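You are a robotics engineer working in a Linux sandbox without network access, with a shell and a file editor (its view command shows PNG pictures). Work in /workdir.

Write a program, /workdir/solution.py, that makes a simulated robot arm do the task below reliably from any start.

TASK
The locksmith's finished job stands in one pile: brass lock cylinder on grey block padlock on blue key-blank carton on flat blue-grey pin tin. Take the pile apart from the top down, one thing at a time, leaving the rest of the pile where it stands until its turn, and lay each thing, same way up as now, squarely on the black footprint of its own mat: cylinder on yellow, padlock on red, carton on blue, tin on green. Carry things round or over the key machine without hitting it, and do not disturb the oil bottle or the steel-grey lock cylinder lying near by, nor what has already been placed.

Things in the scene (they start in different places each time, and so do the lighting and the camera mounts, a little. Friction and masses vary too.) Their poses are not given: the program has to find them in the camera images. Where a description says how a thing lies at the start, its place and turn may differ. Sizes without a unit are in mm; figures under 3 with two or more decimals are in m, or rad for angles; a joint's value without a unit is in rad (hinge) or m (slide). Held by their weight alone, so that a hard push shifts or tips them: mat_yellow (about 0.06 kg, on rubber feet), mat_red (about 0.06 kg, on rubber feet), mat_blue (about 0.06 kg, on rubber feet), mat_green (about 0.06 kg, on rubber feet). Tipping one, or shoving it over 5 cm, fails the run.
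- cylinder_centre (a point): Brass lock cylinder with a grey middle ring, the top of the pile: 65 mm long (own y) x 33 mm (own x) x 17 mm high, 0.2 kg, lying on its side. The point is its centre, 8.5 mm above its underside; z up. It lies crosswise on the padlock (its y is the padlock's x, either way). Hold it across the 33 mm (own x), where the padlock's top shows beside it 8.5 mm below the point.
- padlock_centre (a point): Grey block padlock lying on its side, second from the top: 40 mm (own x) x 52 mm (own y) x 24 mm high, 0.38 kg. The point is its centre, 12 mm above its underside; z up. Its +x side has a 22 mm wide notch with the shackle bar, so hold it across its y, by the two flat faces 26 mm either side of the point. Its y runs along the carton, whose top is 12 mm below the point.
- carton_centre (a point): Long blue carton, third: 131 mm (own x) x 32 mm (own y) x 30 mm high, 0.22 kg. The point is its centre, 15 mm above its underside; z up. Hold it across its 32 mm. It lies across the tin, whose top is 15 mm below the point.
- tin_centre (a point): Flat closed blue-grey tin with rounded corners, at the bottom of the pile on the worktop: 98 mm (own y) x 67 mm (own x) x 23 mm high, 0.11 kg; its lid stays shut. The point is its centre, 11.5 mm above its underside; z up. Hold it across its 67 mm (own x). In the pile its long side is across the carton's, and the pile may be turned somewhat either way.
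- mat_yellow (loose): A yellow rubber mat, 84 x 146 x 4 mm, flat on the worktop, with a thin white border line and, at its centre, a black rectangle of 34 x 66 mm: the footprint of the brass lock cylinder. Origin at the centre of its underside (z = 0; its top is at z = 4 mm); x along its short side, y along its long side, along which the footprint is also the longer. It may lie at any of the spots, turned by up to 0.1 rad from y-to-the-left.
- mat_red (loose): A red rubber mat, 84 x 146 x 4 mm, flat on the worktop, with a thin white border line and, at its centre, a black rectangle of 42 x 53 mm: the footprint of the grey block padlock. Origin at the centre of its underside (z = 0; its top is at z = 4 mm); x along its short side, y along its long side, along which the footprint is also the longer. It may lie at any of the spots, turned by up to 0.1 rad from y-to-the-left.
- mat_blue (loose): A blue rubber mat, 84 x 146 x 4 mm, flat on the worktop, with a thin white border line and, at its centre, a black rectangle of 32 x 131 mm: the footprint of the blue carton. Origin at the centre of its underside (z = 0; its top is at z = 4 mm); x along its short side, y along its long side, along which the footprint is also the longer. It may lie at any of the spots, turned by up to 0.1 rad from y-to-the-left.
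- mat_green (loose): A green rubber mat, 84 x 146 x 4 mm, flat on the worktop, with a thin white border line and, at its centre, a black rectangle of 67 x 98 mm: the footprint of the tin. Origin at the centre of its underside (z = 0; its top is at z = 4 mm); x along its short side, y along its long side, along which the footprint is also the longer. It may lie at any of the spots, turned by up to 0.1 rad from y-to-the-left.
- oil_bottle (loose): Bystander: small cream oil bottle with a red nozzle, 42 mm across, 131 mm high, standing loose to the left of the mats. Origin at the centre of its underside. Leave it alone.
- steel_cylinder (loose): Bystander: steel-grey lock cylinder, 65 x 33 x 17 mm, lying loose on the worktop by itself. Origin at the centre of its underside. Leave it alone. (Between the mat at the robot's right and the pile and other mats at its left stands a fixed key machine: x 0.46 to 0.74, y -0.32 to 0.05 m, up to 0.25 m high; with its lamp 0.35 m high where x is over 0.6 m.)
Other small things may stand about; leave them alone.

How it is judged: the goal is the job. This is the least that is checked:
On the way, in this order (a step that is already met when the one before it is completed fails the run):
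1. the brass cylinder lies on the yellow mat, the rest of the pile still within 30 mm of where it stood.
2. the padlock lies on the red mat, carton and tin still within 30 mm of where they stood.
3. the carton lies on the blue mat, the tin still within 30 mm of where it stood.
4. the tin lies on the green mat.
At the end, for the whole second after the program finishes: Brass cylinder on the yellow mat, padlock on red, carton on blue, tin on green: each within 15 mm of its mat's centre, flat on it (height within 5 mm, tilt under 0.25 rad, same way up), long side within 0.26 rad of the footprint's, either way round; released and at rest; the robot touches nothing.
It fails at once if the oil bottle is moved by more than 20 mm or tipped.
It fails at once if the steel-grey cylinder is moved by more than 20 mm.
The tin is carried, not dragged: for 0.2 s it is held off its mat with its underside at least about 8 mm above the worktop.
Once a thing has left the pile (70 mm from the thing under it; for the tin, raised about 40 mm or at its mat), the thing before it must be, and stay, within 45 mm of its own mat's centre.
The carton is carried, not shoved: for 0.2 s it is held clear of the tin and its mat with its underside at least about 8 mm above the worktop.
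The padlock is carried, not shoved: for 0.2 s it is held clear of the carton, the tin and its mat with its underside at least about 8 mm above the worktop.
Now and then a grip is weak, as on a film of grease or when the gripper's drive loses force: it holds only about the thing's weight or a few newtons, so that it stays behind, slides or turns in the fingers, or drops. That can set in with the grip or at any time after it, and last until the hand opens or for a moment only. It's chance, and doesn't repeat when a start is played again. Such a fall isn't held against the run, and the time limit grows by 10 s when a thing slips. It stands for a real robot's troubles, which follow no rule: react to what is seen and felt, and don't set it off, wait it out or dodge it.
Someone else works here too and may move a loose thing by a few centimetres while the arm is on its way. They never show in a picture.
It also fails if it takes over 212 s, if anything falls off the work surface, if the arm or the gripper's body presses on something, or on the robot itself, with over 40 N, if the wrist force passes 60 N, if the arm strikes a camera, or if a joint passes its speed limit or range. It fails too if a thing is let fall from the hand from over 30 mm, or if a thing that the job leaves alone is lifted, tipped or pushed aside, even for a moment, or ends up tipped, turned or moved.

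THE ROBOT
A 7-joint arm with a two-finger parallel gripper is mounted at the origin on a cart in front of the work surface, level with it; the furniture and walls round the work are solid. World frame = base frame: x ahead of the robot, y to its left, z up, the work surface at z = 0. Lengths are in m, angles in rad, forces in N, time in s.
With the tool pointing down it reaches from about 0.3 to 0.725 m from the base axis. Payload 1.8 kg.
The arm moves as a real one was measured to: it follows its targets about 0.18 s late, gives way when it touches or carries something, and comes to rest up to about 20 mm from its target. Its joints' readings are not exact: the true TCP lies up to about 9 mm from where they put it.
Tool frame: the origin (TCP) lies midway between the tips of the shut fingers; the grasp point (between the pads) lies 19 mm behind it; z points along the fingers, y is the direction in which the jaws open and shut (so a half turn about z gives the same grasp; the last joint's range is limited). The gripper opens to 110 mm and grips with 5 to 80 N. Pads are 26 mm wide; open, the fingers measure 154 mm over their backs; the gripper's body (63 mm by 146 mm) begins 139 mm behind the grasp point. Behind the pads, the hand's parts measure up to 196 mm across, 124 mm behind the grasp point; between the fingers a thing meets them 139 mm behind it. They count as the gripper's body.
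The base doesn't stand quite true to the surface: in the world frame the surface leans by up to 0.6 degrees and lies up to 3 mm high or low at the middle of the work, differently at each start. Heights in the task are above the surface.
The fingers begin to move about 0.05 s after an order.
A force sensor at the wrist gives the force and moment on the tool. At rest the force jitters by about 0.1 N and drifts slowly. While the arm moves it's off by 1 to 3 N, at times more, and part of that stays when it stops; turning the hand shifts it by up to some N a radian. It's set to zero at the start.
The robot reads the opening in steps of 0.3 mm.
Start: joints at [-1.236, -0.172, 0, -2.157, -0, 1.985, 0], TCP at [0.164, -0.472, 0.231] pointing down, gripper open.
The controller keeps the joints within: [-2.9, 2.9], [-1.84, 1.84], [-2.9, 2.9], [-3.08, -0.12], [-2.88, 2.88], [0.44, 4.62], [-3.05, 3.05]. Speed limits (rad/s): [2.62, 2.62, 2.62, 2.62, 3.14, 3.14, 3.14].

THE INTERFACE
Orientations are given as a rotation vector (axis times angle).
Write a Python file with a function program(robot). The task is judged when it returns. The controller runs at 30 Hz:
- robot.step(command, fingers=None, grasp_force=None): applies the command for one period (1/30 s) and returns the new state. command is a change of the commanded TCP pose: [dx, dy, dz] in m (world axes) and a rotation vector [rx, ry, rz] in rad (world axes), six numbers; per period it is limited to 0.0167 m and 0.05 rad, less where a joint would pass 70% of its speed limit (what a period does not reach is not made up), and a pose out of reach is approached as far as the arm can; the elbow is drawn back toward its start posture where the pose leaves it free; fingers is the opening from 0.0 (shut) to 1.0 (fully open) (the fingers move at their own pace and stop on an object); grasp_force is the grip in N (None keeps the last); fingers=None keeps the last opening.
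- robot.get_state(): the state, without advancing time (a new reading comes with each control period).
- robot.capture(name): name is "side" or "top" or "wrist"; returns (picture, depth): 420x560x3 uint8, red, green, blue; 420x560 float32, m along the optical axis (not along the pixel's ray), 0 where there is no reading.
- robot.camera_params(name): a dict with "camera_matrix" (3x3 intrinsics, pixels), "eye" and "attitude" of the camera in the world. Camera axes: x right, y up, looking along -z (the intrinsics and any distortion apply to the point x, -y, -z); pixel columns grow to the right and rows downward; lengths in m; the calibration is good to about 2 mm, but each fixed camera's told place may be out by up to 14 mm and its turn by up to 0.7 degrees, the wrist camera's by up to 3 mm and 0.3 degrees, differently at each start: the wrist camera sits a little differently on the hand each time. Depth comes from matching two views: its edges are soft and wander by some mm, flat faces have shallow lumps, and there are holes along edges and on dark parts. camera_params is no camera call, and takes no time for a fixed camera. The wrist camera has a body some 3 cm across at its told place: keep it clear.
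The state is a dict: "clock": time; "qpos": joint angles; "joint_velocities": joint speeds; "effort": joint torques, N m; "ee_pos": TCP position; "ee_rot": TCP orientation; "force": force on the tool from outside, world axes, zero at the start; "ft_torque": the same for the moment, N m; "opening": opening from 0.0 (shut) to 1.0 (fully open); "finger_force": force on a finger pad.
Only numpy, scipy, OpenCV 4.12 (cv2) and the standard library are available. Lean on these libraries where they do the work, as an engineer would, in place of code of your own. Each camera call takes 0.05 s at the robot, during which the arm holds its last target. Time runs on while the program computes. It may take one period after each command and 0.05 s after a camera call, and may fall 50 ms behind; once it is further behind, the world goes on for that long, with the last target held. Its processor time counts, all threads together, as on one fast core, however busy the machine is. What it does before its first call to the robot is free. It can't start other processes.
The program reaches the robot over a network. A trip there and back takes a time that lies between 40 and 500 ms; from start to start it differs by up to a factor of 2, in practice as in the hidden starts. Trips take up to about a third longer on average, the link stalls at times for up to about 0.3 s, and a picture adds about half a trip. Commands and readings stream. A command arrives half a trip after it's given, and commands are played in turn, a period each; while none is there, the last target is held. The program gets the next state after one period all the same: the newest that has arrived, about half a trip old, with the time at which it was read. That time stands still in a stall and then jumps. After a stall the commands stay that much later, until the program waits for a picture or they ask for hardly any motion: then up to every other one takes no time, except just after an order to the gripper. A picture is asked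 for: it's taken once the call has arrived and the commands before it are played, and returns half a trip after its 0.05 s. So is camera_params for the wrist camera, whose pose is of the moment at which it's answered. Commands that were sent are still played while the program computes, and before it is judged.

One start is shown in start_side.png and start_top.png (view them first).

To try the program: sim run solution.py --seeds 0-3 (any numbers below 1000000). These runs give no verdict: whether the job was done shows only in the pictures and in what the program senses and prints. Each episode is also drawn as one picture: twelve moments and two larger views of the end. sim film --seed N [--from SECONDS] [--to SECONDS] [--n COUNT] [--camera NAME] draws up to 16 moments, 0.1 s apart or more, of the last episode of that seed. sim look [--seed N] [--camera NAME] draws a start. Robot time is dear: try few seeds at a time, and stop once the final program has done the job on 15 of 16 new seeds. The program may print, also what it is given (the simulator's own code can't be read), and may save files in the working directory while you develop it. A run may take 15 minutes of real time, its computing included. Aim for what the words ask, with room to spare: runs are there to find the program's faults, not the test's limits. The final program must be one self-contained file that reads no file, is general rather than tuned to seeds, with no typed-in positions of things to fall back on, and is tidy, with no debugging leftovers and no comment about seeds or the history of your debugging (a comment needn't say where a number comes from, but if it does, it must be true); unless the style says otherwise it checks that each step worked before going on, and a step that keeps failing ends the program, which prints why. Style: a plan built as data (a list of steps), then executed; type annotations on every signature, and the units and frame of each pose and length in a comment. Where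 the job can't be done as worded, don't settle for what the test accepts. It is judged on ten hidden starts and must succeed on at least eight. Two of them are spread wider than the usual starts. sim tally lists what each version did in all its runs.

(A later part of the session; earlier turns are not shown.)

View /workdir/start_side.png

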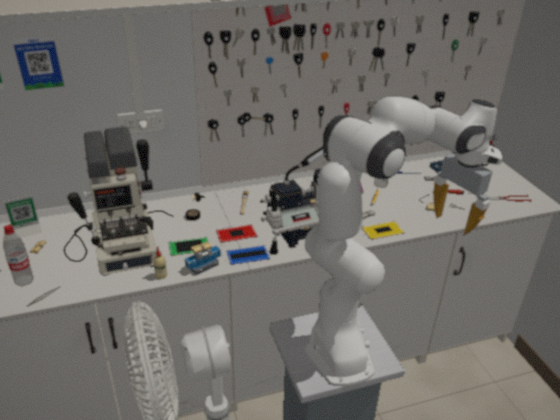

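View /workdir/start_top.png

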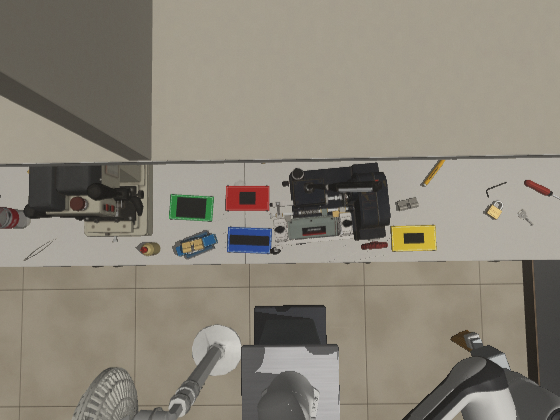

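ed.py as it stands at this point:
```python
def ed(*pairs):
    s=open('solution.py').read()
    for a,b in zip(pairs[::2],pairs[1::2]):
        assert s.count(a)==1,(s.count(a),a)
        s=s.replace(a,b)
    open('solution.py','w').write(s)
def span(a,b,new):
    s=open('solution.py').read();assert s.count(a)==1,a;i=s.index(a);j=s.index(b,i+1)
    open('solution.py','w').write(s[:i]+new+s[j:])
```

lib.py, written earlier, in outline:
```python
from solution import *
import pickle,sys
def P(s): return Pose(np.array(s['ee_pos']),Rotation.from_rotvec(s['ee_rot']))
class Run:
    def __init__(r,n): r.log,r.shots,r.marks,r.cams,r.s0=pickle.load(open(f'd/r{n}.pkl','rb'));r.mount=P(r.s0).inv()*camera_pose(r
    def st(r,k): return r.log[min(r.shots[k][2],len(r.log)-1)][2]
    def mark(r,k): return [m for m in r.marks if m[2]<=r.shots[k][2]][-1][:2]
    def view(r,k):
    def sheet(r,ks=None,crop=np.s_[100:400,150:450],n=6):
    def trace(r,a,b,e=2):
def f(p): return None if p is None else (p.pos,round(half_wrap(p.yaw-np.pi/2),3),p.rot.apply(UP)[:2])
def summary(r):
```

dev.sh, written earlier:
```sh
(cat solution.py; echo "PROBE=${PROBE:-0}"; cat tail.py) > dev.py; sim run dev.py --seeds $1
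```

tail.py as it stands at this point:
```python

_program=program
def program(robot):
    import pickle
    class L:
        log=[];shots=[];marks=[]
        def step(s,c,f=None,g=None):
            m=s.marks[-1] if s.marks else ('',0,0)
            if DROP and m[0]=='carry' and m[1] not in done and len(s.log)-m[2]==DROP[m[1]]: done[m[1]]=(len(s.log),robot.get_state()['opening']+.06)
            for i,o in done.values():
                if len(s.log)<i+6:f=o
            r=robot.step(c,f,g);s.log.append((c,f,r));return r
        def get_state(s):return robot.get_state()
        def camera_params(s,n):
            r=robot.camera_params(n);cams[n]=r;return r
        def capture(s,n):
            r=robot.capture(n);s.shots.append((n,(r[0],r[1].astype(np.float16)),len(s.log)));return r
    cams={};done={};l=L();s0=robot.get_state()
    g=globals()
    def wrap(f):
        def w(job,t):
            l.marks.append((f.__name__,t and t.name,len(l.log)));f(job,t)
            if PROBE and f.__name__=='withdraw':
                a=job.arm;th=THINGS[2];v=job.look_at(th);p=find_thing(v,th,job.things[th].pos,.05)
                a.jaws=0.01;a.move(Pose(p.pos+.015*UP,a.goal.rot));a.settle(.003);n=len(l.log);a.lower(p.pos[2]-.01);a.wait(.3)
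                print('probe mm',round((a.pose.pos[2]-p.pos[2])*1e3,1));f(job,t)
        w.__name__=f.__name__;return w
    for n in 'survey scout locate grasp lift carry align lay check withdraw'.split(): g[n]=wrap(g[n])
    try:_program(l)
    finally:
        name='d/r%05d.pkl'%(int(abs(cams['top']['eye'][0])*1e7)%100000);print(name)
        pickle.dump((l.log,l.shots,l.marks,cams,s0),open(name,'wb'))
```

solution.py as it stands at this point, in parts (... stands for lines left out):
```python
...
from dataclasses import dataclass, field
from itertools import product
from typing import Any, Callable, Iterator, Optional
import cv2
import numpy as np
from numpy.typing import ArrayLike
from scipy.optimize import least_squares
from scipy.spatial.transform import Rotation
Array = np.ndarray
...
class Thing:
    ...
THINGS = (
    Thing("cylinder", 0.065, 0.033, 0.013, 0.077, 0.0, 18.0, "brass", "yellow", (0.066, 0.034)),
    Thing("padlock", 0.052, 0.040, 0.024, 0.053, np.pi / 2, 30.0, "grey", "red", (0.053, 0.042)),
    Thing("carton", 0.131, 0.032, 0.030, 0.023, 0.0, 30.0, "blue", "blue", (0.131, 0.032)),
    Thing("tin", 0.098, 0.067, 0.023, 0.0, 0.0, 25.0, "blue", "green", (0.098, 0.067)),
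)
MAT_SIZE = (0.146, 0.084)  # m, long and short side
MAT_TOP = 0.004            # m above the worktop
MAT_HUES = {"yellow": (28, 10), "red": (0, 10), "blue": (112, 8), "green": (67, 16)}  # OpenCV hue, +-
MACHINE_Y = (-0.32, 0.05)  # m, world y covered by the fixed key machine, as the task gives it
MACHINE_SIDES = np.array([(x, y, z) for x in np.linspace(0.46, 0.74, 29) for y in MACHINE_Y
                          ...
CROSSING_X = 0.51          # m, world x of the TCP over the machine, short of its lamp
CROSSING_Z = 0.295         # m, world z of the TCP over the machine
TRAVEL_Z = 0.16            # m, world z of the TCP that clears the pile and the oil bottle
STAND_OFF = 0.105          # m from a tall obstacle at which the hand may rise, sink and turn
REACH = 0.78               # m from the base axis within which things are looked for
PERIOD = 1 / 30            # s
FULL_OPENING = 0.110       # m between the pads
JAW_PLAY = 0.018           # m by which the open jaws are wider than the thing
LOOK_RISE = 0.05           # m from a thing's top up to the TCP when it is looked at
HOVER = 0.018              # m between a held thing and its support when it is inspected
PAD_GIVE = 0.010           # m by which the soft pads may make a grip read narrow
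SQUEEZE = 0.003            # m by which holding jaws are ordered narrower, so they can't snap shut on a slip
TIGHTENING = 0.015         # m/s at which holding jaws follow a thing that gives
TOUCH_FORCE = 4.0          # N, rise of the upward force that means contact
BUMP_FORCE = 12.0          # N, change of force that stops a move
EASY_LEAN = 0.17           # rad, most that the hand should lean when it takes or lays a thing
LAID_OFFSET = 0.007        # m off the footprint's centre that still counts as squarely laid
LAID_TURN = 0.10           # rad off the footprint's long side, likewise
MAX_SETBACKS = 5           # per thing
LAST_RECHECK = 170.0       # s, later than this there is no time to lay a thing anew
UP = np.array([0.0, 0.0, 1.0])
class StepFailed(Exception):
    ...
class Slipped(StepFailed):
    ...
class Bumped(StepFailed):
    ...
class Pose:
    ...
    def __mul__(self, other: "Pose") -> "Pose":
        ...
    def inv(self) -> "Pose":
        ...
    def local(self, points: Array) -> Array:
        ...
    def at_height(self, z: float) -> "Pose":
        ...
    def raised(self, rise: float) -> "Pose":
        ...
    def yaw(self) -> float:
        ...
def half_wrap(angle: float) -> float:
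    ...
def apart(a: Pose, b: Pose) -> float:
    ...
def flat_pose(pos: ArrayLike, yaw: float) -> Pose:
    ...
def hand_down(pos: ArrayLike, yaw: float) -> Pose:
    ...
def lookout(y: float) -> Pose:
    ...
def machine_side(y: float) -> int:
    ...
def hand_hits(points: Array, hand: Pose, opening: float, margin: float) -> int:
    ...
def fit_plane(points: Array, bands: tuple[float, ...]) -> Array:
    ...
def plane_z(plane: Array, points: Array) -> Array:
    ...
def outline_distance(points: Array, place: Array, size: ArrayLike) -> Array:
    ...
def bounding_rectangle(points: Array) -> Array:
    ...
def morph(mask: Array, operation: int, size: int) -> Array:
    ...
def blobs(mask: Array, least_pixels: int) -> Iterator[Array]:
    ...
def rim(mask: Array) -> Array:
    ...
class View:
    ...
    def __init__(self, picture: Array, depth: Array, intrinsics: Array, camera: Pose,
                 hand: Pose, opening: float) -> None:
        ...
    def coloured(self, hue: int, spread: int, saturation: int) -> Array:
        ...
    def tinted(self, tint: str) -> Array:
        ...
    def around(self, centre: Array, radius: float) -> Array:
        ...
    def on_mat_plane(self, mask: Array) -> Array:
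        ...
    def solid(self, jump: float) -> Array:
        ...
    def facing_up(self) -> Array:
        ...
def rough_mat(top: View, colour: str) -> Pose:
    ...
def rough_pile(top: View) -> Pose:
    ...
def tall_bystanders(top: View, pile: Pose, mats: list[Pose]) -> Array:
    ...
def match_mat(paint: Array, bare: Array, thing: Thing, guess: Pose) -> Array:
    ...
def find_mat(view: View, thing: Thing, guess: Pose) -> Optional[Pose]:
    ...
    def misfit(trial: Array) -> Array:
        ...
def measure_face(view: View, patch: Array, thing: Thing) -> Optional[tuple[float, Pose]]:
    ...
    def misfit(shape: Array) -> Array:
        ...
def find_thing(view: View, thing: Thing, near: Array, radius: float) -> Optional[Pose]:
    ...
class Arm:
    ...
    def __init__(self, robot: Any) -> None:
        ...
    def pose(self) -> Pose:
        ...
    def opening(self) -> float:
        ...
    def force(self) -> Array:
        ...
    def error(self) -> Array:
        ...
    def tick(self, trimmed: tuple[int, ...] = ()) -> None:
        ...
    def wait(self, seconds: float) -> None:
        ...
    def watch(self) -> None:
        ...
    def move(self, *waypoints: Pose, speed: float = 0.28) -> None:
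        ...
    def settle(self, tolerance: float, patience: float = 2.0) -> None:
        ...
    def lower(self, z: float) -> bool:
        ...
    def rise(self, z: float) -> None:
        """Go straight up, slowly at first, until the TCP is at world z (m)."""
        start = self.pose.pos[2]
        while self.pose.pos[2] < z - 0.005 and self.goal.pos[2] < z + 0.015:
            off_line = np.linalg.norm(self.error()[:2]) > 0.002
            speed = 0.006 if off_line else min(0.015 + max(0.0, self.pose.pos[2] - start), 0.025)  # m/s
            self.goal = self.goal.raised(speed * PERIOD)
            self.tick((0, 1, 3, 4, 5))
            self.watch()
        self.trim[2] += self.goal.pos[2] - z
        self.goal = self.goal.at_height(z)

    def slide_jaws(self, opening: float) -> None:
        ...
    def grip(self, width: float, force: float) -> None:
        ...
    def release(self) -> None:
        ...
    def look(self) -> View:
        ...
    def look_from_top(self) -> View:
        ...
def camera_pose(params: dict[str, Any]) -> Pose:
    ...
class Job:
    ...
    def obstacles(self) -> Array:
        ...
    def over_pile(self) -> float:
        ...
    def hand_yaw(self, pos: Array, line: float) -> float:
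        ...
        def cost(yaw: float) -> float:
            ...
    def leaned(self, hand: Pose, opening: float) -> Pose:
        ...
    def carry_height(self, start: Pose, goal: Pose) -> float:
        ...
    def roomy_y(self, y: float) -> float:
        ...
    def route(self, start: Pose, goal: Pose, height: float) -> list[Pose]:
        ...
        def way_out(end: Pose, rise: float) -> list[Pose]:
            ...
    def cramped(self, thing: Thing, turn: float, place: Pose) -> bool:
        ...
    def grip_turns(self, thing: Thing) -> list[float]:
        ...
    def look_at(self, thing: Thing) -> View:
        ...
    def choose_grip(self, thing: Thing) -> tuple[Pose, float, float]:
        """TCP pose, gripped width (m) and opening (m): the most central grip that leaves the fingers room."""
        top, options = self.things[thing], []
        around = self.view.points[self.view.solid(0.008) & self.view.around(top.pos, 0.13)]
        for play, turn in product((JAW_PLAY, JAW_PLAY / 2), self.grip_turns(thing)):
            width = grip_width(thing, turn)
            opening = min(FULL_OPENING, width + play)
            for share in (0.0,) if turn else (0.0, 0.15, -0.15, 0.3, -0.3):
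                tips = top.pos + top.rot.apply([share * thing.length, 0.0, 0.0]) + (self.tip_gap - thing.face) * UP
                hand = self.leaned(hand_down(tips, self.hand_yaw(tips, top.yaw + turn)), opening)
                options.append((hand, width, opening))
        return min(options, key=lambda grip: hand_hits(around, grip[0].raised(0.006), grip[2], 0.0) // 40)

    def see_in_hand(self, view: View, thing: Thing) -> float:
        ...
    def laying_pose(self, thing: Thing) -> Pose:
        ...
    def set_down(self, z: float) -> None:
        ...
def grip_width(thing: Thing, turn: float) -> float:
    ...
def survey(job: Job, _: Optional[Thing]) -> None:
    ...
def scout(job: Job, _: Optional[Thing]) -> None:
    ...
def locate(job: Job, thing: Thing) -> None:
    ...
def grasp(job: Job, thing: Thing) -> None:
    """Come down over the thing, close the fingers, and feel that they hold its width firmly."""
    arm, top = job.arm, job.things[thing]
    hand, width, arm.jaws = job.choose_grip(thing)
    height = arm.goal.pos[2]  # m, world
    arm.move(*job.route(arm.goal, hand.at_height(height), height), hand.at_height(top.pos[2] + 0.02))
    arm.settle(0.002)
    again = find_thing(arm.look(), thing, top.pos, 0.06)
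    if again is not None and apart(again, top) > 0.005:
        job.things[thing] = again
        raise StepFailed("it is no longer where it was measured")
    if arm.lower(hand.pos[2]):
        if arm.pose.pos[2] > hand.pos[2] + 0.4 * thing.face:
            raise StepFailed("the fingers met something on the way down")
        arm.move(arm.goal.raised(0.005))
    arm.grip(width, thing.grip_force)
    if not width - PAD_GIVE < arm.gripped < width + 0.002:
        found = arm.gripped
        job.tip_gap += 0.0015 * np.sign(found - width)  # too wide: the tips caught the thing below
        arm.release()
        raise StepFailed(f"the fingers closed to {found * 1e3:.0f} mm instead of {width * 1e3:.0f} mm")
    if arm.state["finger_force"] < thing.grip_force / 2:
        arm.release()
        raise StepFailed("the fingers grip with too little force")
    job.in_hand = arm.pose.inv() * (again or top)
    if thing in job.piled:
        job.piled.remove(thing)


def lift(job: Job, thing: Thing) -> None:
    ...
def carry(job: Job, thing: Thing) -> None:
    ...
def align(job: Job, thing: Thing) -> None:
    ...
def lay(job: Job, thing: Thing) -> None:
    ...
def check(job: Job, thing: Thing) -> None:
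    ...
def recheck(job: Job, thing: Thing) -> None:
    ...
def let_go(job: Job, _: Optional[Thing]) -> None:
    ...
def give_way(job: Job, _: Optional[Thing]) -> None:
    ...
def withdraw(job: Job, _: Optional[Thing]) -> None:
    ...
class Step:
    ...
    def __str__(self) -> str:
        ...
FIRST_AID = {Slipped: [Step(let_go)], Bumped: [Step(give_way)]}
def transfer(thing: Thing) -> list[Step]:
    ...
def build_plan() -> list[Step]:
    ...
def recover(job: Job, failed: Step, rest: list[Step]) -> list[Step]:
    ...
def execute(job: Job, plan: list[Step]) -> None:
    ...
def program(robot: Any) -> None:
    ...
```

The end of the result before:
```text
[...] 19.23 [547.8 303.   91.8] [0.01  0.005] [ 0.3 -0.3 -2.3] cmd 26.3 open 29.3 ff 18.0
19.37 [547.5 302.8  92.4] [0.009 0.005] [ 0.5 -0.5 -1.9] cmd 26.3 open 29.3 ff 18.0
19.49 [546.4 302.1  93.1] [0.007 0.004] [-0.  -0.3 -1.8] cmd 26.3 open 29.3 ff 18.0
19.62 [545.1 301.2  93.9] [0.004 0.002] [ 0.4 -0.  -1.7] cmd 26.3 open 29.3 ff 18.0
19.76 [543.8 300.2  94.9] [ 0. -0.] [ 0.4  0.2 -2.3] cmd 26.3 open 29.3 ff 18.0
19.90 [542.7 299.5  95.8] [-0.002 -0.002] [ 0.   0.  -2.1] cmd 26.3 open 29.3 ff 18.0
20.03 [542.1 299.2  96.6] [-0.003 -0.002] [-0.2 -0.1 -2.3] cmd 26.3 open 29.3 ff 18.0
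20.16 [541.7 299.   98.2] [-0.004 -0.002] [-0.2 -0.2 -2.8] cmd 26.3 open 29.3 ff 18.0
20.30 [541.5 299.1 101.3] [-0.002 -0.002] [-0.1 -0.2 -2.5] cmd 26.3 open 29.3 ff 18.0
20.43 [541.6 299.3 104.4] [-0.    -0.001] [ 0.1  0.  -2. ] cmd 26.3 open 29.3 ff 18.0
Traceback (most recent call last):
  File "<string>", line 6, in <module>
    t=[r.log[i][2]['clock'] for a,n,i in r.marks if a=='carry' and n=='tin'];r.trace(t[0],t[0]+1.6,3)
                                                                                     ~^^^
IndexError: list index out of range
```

```bash
cd /workdir; sed -i 's/==DROP\[m\[1\]\]/==DROP.get(m[1])/' tail.py; python3 - <<'E'
from ed import *
ed('''[:2]) > 0.002
            speed = 0.006 if off_line else min(0.015 + max(0.0, self.pose.pos[2] - start), 0.025)  # m/s''','''[:2]) > 0.003
            speed = 0.01 if off_line else 0.018  # m/s''',
'''Go straight up, slowly at first, until the TCP is at world z (m)."""
        start = self.pose.pos[2]
''','''Go up until the TCP is at world z (m), slowly enough for the trim to keep it on a straight line."""
''')
E
DROP="dict(tin=5,cylinder=2)" bash dev.sh 1004 | tee o.txt; python3 -c "
from lib import *
import re
r=Run(re.search(r'd/r(\d+)',open('o.txt').read())[1])
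t=[r.log[i][2]['clock'] for a,n,i in r.marks if a=='carry' and n=='tin'];r.trace(t[0],t[0]+1.6,3)
for (a,t,i),(_,_,j) in zip(r.marks,r.marks[1:]):
  if a in('lift','carry','align'):print(a,t,round(min(s['finger_force'] for _,_,s in r.log[i:j]),1),round((j-i)/30,1),a=='lift' and round(1e3*max(np.linalg.norm((s['ee_pos']-r.log[i][2]['ee_pos'])[:2]) for _,_,s in r.log[i:j]),1))"
```

```text
seed 1004: ran (177.98 s, 0.46 s of it while the program computed)
  peaks (forces smoothed over 0.04 s; joint_speed as a share of its limit): {'wrist_N': 6.34, 'joint_speed': 0.53}; upsets: ['mat_yellow was moved 32 mm at 8.3 s']
  printed:
     21.2 s: carry cylinder failed: it slipped out of the grip
    The cylinder fell; if it landed on another face of the same size, that goes unseen.
     50.6 s: the cylinder lies 0.5 mm and 0.005 rad off its footprint, +0.8 mm in height
     82.6 s: the padlock lies 1.5 mm and 0.011 rad off its footprint, +0.7 mm in height
    113.7 s: the carton lies 1.2 mm and 0.008 rad off its footprint, +1.4 mm in height
    126.2 s: lift tin failed: it slipped out of the grip
    138.5 s: carry tin failed: it slipped out of the grip
    The tin fell; if it landed on another face of the same size, that goes unseen.
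    164.5 s: the tin lies 2.4 mm and 0.005 rad off its footprint, +1.5 mm in height
    169.8 s: the carton lies 1.6 mm and 0.007 rad off its footprint, +1.4 mm in height
    175.6 s: the padlock lies 1.5 mm and 0.024 rad off its footprint, +0.8 mm in height
    No time is left for a second look at the cylinder.
    All four things lie on their mats.
    d/r83656.pkl
seed 1004 drawn, picture: /workdir/pics/film_36_1004.png
1 run
137.33 [541.2 297.5  29.7] [0.002 0.001] [-1.   0.8 -1.5] cmd 60.0 open 63.0 ff 25.0
137.43 [541.2 297.5  29.7] [0.002 0.001] [-0.9  1.  -1.5] cmd 69.6 open 63.0 ff 25.0
137.53 [541.1 297.5  29.8] [0.001 0.001] [-1.1  0.7 -2.1] cmd 69.6 open 63.0 ff 25.0
137.62 [540.4 297.1  31.6] [-0. -0.] [-0.5  1.3 -2.4] cmd 60.0 open 66.0 ff 0.5
137.72 [539.4 296.4  40.6] [-0.002 -0.002] [-0.5  0.3 -1.1] cmd 66.1 open 69.1 ff 0.0
137.83 [539.5 296.2  56.2] [-0.    -0.001] [-1.3  0.4 -0.1] cmd 66.4 open 64.8 ff 0.0
137.93 [540.3 296.   68.7] [0.004 0.   ] [ 0.   1.1 -0.1] cmd 64.9 open 63.9 ff 0.0
138.03 [541.1 295.2  76.2] [0.008 0.001] [-0.5 -0.   0.8] cmd 63.4 open 66.0 ff 0.0
138.12 [541.7 294.2  77.6] [0.01 0.  ] [-0.4  0.9 -0.1] cmd 63.0 open 65.7 ff 0.0
138.23 [541.9 292.8  77.3] [ 0.009 -0.002] [-0.2  1.2  0.4] cmd 61.8 open 64.2 ff 0.0
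138.33 [542.5 291.8  77.4] [ 0.01  -0.004] [-1.1  1.4  0.2] cmd 60.4 open 63.3 ff 0.0
138.42 [543.3 290.9  77.4] [ 0.011 -0.005] [-0.5  0.6  0.5] cmd 59.8 open 62.7 ff 0.0
138.53 [545.5 289.9  77.7] [ 0.014 -0.008] [-0.6  2.4 -0.7] cmd 58.8 open 61.1 ff 0.0
138.63 [548.3 289.4  77.9] [ 0.015 -0.01 ] [-0.4  0.6  0.1] cmd 58.8 open 60.2 ff 0.0
138.72 [551.1 289.3  78. ] [ 0.016 -0.011] [-0.8  0.6 -0.4] cmd 58.8 open 59.6 ff 0.0
lift cylinder 18.0 2.5 5.9
carry cylinder 0.0 2.2 False
lift cylinder 18.0 2.4 6.3
carry cylinder 18.0 4.2 False
align cylinder 18.0 5.7 False
lift padlock 30.0 2.7 6.1
carry padlock 30.0 7.5 False
align padlock 30.0 4.9 False
lift carton 30.0 2.0 6.0
carry carton 30.0 4.7 False
align carton 30.0 3.3 False
lift tin 0.0 3.4 7.4
lift tin 25.0 2.7 7.3
carry tin 0.0 2.4 False
lift tin 25.0 2.2 5.1
carry tin 25.0 1.9 False
align tin 25.0 2.3 False
```

```bash
cd /workdir; python3 -c "
from lib import *
r=Run(83656);r.trace(122.9,126.8,3)"
```

```text
122.91 [541.1 295.3   7.7] [ 0.001 -0.002] [-0.6  0.9  0.3] cmd 77.0 open 85.0 ff 0.0
123.02 [541.2 295.4   6.8] [ 0.001 -0.002] [-0.5  0.7  0.2] cmd 72.2 open 83.7 ff 0.0
123.10 [541.2 295.4   6.2] [ 0.001 -0.002] [-0.5  0.8 -0. ] cmd 67.4 open 80.4 ff 0.0
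123.22 [541.1 295.4   5.8] [ 0.    -0.002] [-0.7  1.  -0.3] cmd 62.6 open 74.9 ff 0.0
123.31 [541.1 295.4   5.7] [ 0.    -0.002] [-0.9  0.9 -0.3] cmd 61.0 open 70.6 ff 0.0
123.41 [541.1 295.4   5.7] [ 0.    -0.002] [-0.8  0.9 -0.3] cmd 61.0 open 65.7 ff 1.2
123.51 [541.2 295.5   5.7] [ 0.001 -0.002] [-0.9  0.7 -0.1] cmd 61.0 open 63.9 ff 25.0
123.62 [541.2 295.4   5.7] [ 0.001 -0.002] [-0.9  0.8 -0. ] cmd 60.9 open 63.9 ff 25.0
123.72 [541.2 295.4   5.7] [ 0.001 -0.002] [-0.8  0.8  0.1] cmd 60.9 open 63.9 ff 25.0
123.81 [541.2 295.4   5.7] [ 0.001 -0.002] [-0.9  0.7  0.2] cmd 60.9 open 63.9 ff 25.0
123.91 [541.2 295.4   5.7] [ 0.001 -0.002] [-0.9  0.7  0.1] cmd 60.9 open 63.9 ff 25.0
124.00 [541.2 295.4   5.7] [ 0.001 -0.002] [-0.8  0.7 -0. ] cmd 60.9 open 63.9 ff 25.0
124.12 [541.2 295.5   5.7] [ 0.001 -0.002] [-1.   0.6 -0.3] cmd 60.9 open 63.6 ff 25.0
124.22 [541.3 295.5   5.8] [ 0.001 -0.001] [-1.   0.7 -1.3] cmd 60.6 open 63.6 ff 25.0
124.32 [541.4 295.7   5.9] [ 0.001 -0.001] [-1.1  0.6 -1.3] cmd 60.6 open 63.6 ff 25.0
124.42 [542.  296.2   6.5] [0.002 0.   ] [-0.8  0.8 -1.2] cmd 60.6 open 63.6 ff 25.0
124.52 [543.  296.9   7.4] [0.003 0.002] [-0.6  1.1 -1.1] cmd 60.6 open 63.6 ff 25.0
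124.62 [544.3 297.7   8.4] [0.005 0.003] [-1.3  0.4 -1.5] cmd 60.6 open 63.6 ff 25.0
124.71 [545.2 298.3   9.5] [0.007 0.004] [-1.   0.7 -1.1] cmd 60.6 open 63.6 ff 25.0
124.81 [546.  298.8  10.9] [0.01  0.005] [-0.6  0.4 -1.3] cmd 60.6 open 63.6 ff 25.0
124.92 [546.8 299.2  12.7] [0.012 0.007] [-1.2  0.6 -1.2] cmd 60.6 open 63.6 ff 25.0
125.02 [547.3 299.5  14.3] [0.014 0.008] [-0.7  0.6 -1.3] cmd 60.6 open 63.6 ff 25.0
125.11 [546.9 299.3  15.4] [0.013 0.007] [-0.6  0.7 -1.1] cmd 60.6 open 63.6 ff 25.0
125.22 [545.7 298.6  16.5] [0.01  0.005] [-0.5  0.5 -1.1] cmd 60.6 open 63.6 ff 25.0
125.30 [544.5 297.9  17.3] [0.006 0.003] [-0.3  0.8 -1.2] cmd 60.6 open 63.6 ff 25.0
125.41 [543.  297.   18.4] [0.002 0.001] [-0.7  0.5 -1.2] cmd 60.6 open 63.6 ff 25.0
125.51 [542.  296.4  19.4] [-0.001 -0.001] [-0.5  1.1 -1.3] cmd 60.6 open 63.6 ff 25.0
125.60 [541.5 296.1  20.4] [-0.002 -0.001] [-0.4  0.4 -1.4] cmd 60.6 open 63.6 ff 25.0
125.72 [541.4 296.1  21.8] [-0.002 -0.001] [-0.7  0.9 -1.5] cmd 60.6 open 63.6 ff 25.0
125.82 [541.5 296.1  23.1] [-0.001 -0.001] [-0.7  0.9 -1.6] cmd 60.6 open 63.6 ff 25.0
126.23 [542.2 296.4  25.8] [0.001 0.   ] [-0.5  0.6  0.1] cmd 60.1 open 60.5 ff 0.0
126.33 [542.3 296.5  26.4] [0.001 0.   ] [-0.6  0.8 -0.2] cmd 60.1 open 60.5 ff 0.0
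126.42 [542.4 296.6  26.7] [0.002 0.001] [-0.6  0.7 -0. ] cmd 60.1 open 60.5 ff 0.0
126.53 [542.2 296.6  26.7] [0.001 0.   ] [-0.6  0.5 -0.1] cmd 60.1 open 60.2 ff 0.0
126.63 [542.1 296.6  26.7] [0.001 0.   ] [-0.5  0.8 -0.1] cmd 65.1 open 60.2 ff 0.0
126.73 [542.1 296.6  26.7] [0.001 0.   ] [-0.5  0.7 -0.1] cmd 70.1 open 60.2 ff 0.0
```

```bash
cd /workdir; python3 - <<'E'
from ed import *
ed('''[:2]) > 0.003
            speed = 0.01 if off_line else 0.018''','''[:2]) > 0.002
            speed = 0.006 if off_line else 0.015''')
E
sim run solution.py --seeds 2000-2007 > A.txt; grep -vE "drawn| lies [0-9.]+ mm and .*height$" A.txt; grep failed A.txt; sim tally | tail -1
```

```text
seed 2000: ran (151.42 s, 0.17 s of it while the program computed)
  peaks (forces smoothed over 0.04 s; joint_speed as a share of its limit): {'wrist_N': 5.46, 'joint_speed': 0.53}; upsets: ['mat_yellow was moved 18 mm at 7.8 s']
  printed:
     40.5 s: grasp padlock failed: it is no longer where it was measured
    103.1 s: grasp tin failed: it is no longer where it was measured
    All four things lie on their mats.
seed 2001: ran (156.07 s)
  peaks (forces smoothed over 0.04 s; joint_speed as a share of its limit): {'wrist_N': 5.87, 'joint_speed': 0.47}
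  printed:
     99.6 s: grasp tin failed: it is no longer where it was measured
    109.0 s: grasp tin failed: it is no longer where it was measured
    All four things lie on their mats.
seed 2002: ran (122.32 s, 0.1 s of it while the program computed)
  peaks (forces smoothed over 0.04 s; joint_speed as a share of its limit): {'wrist_N': 5.74, 'joint_speed': 0.59}
  printed:
    All four things lie on their mats.
seed 2003: ran (134.74 s, 0.07 s of it while the program computed)
  peaks (forces smoothed over 0.04 s; joint_speed as a share of its limit): {'wrist_N': 6.43, 'joint_speed': 0.47}
  printed:
    All four things lie on their mats.
seed 2004: ran (130.74 s, 0.26 s of it while the program computed)
  peaks (forces smoothed over 0.04 s; joint_speed as a share of its limit): {'wrist_N': 5.19, 'joint_speed': 0.55}; upsets: ['mat_yellow was moved 35 mm at 8.0 s']
  printed:
    All four things lie on their mats.
seed 2005: ran (124.69 s, 0.12 s of it while the program computed)
  peaks (forces smoothed over 0.04 s; joint_speed as a share of its limit): {'wrist_N': 6.63, 'joint_speed': 0.56}; upsets: ['mat_yellow was moved 27 mm at 19.5 s']
  printed:
    All four things lie on their mats.
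seed 2006: ran (128.28 s, 0.26 s of it while the program computed)
  peaks (forces smoothed over 0.04 s; joint_speed as a share of its limit): {'wrist_N': 5.89, 'joint_speed': 0.52}; upsets: ['mat_yellow was moved 24 mm at 23.8 s']
  printed:
    All four things lie on their mats.
seed 2007: ran (135.75 s, 0.24 s of it while the program computed)
  peaks (forces smoothed over 0.04 s; joint_speed as a share of its limit): {'wrist_N': 6.57, 'joint_speed': 0.59}; upsets: ['mat_yellow was moved 34 mm at 8.0 s']
  printed:
    All four things lie on their mats.
8 run
     40.5 s: grasp padlock failed: it is no longer where it was measured
    103.1 s: grasp tin failed: it is no longer where it was measured
     99.6 s: grasp tin failed: it is no longer where it was measured
    109.0 s: grasp tin failed: it is no longer where it was measured
version 13, solution.py as it stands: 8 runs, on seeds 2000-2007; peak wrist force 7 N, highest fall 0 mm, largest shift of a thing to be left alone 2 mm
```

```bash
cd /workdir; cp $(sim film --seed 2001 --from 90 --to 120 --n 16 --camera wrist|cut -d' ' -f2) m.png
```

View /workdir/m.png

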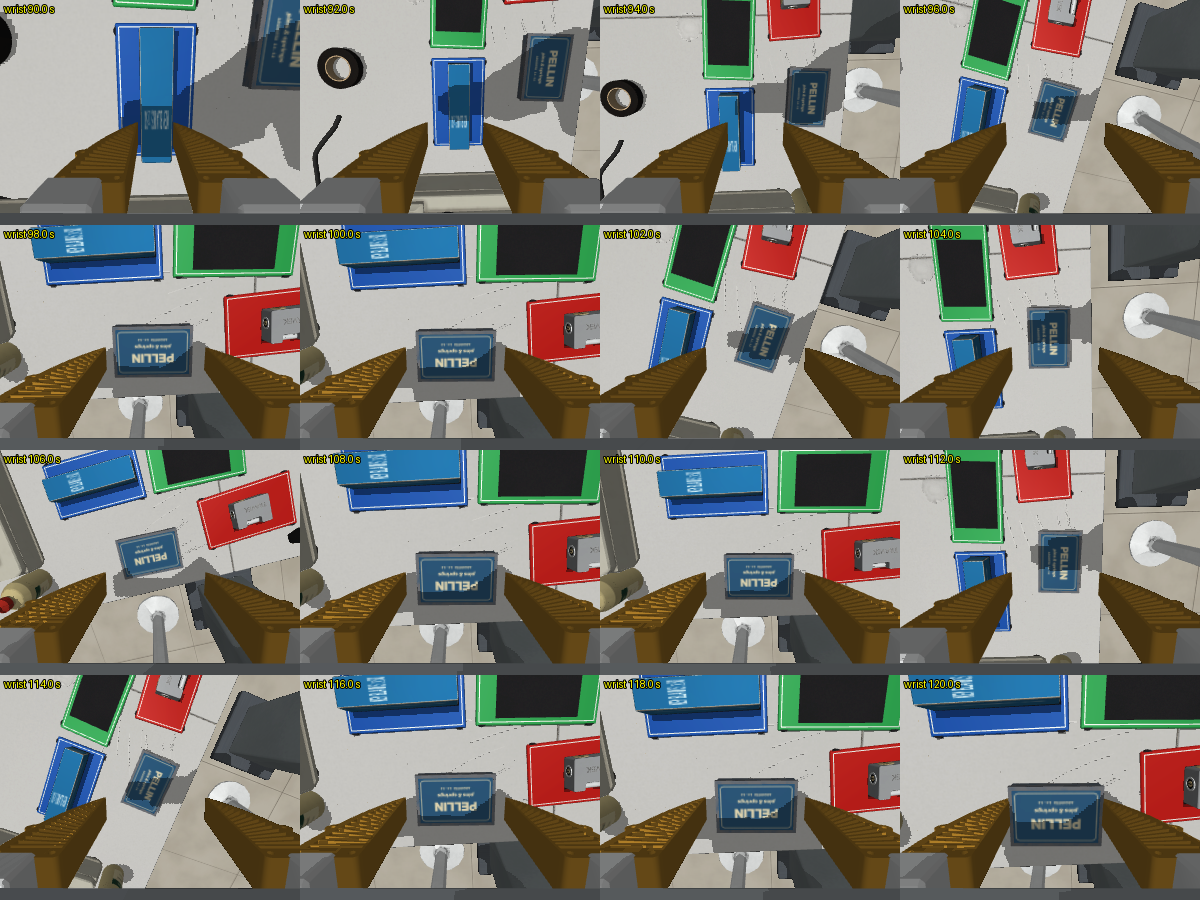

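```bash
cd /workdir; python3 - <<'E'
from ed import *
ed('''self.view.around(top.pos, 0.13)]
''','''self.view.around(top.pos, 0.13)]
        around = around[self.view.hand.local(around)[:, 2] > 0.01]  # beyond the tips, so not the fingers themselves
''',
'''    again = find_thing(arm.look(), thing, top.pos, 0.06)
    if again is not None and apart(again, top) > 0.005:
        job.things[thing] = again
        raise StepFailed("it is no longer where it was measured")
''','''    again = job.things[thing] = find_thing(arm.look(), thing, top.pos, 0.06) or top
    if apart(again, top) > 0.01:
        raise StepFailed("it is no longer where it was measured")
    arm.move(Pose(arm.goal.pos + (again.pos - top.pos) * [1.0, 1.0, 0.0], arm.goal.rot))
''','arm.pose.inv() * (again or top)','arm.pose.inv() * again',
'''    height = arm.goal.pos[2]  # m, world
''','''    if width != grip_width(thing, thing.grip_turn):
        print(f"No room for the usual grip: taking the {thing.name} across its {width * 1e3:.0f} mm.")
    height = arm.goal.pos[2]  # m, world
''')
E
cat > t2.py <<'E'
from lib import *
import glob
for fn in sorted(glob.glob('d/r*.pkl')):
  r=Run(fn[3:8]);m0=r.mount;out=[]
  for dy in (-.003,0,.003):
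    r.mount=Pose(m0.pos+[0,dy,0],m0.rot);old=new=miss=0
    for k in range(1,len(r.shots)-1):
      a,t=r.mark(k)
      if a=='locate' and r.mark(k+1)[0]=='grasp':
        t=TH[t];v=r.view(k);p=find_thing(v,t,v.hand.pos,.1)
        if p is None: miss+=1;continue
        A=v.points[v.solid(.008)&v.around(p.pos,.13)];h=hand_down(p.pos+(.009-t.face)*UP,p.yaw+t.grip_turn);o=grip_width(t,t.grip_turn)+JAW_PLAY
        old=max(old,hand_hits(A,h,o,0));new=max(new,hand_hits(A[v.hand.local(A)[:,2]>.01],h,o,0))
    out.append((old,new,miss))
  print(fn,out)
E
python3 t2.py
```

```text
d/r08020.pkl [(392, 0, 0), (0, 0, 0), (574, 0, 0)]
d/r08746.pkl [(389, 0, 0), (0, 0, 0), (503, 0, 0)]
d/r18447.pkl [(600, 0, 0), (14, 0, 0), (0, 0, 0)]
d/r27592.pkl [(1039, 0, 0), (37, 0, 0), (0, 0, 0)]
d/r32801.pkl [(2, 0, 0), (0, 0, 0), (633, 0, 0)]
d/r48894.pkl [(38, 0, 0), (0, 0, 0), (583, 0, 0)]
d/r53278.pkl [(485, 0, 0), (0, 0, 0), (515, 0, 0)]
d/r53843.pkl [(499, 0, 0), (0, 0, 0), (520, 0, 0)]
d/r76440.pkl [(930, 0, 0), (0, 0, 0), (248, 0, 0)]
d/r83656.pkl [(597, 0, 0), (0, 0, 0), (530, 0, 0)]
d/r90110.pkl [(298, 0, 0), (0, 0, 0), (628, 0, 0)]
d/r91140.pkl [(1034, 0, 0), (0, 0, 0), (0, 0, 0)]
```

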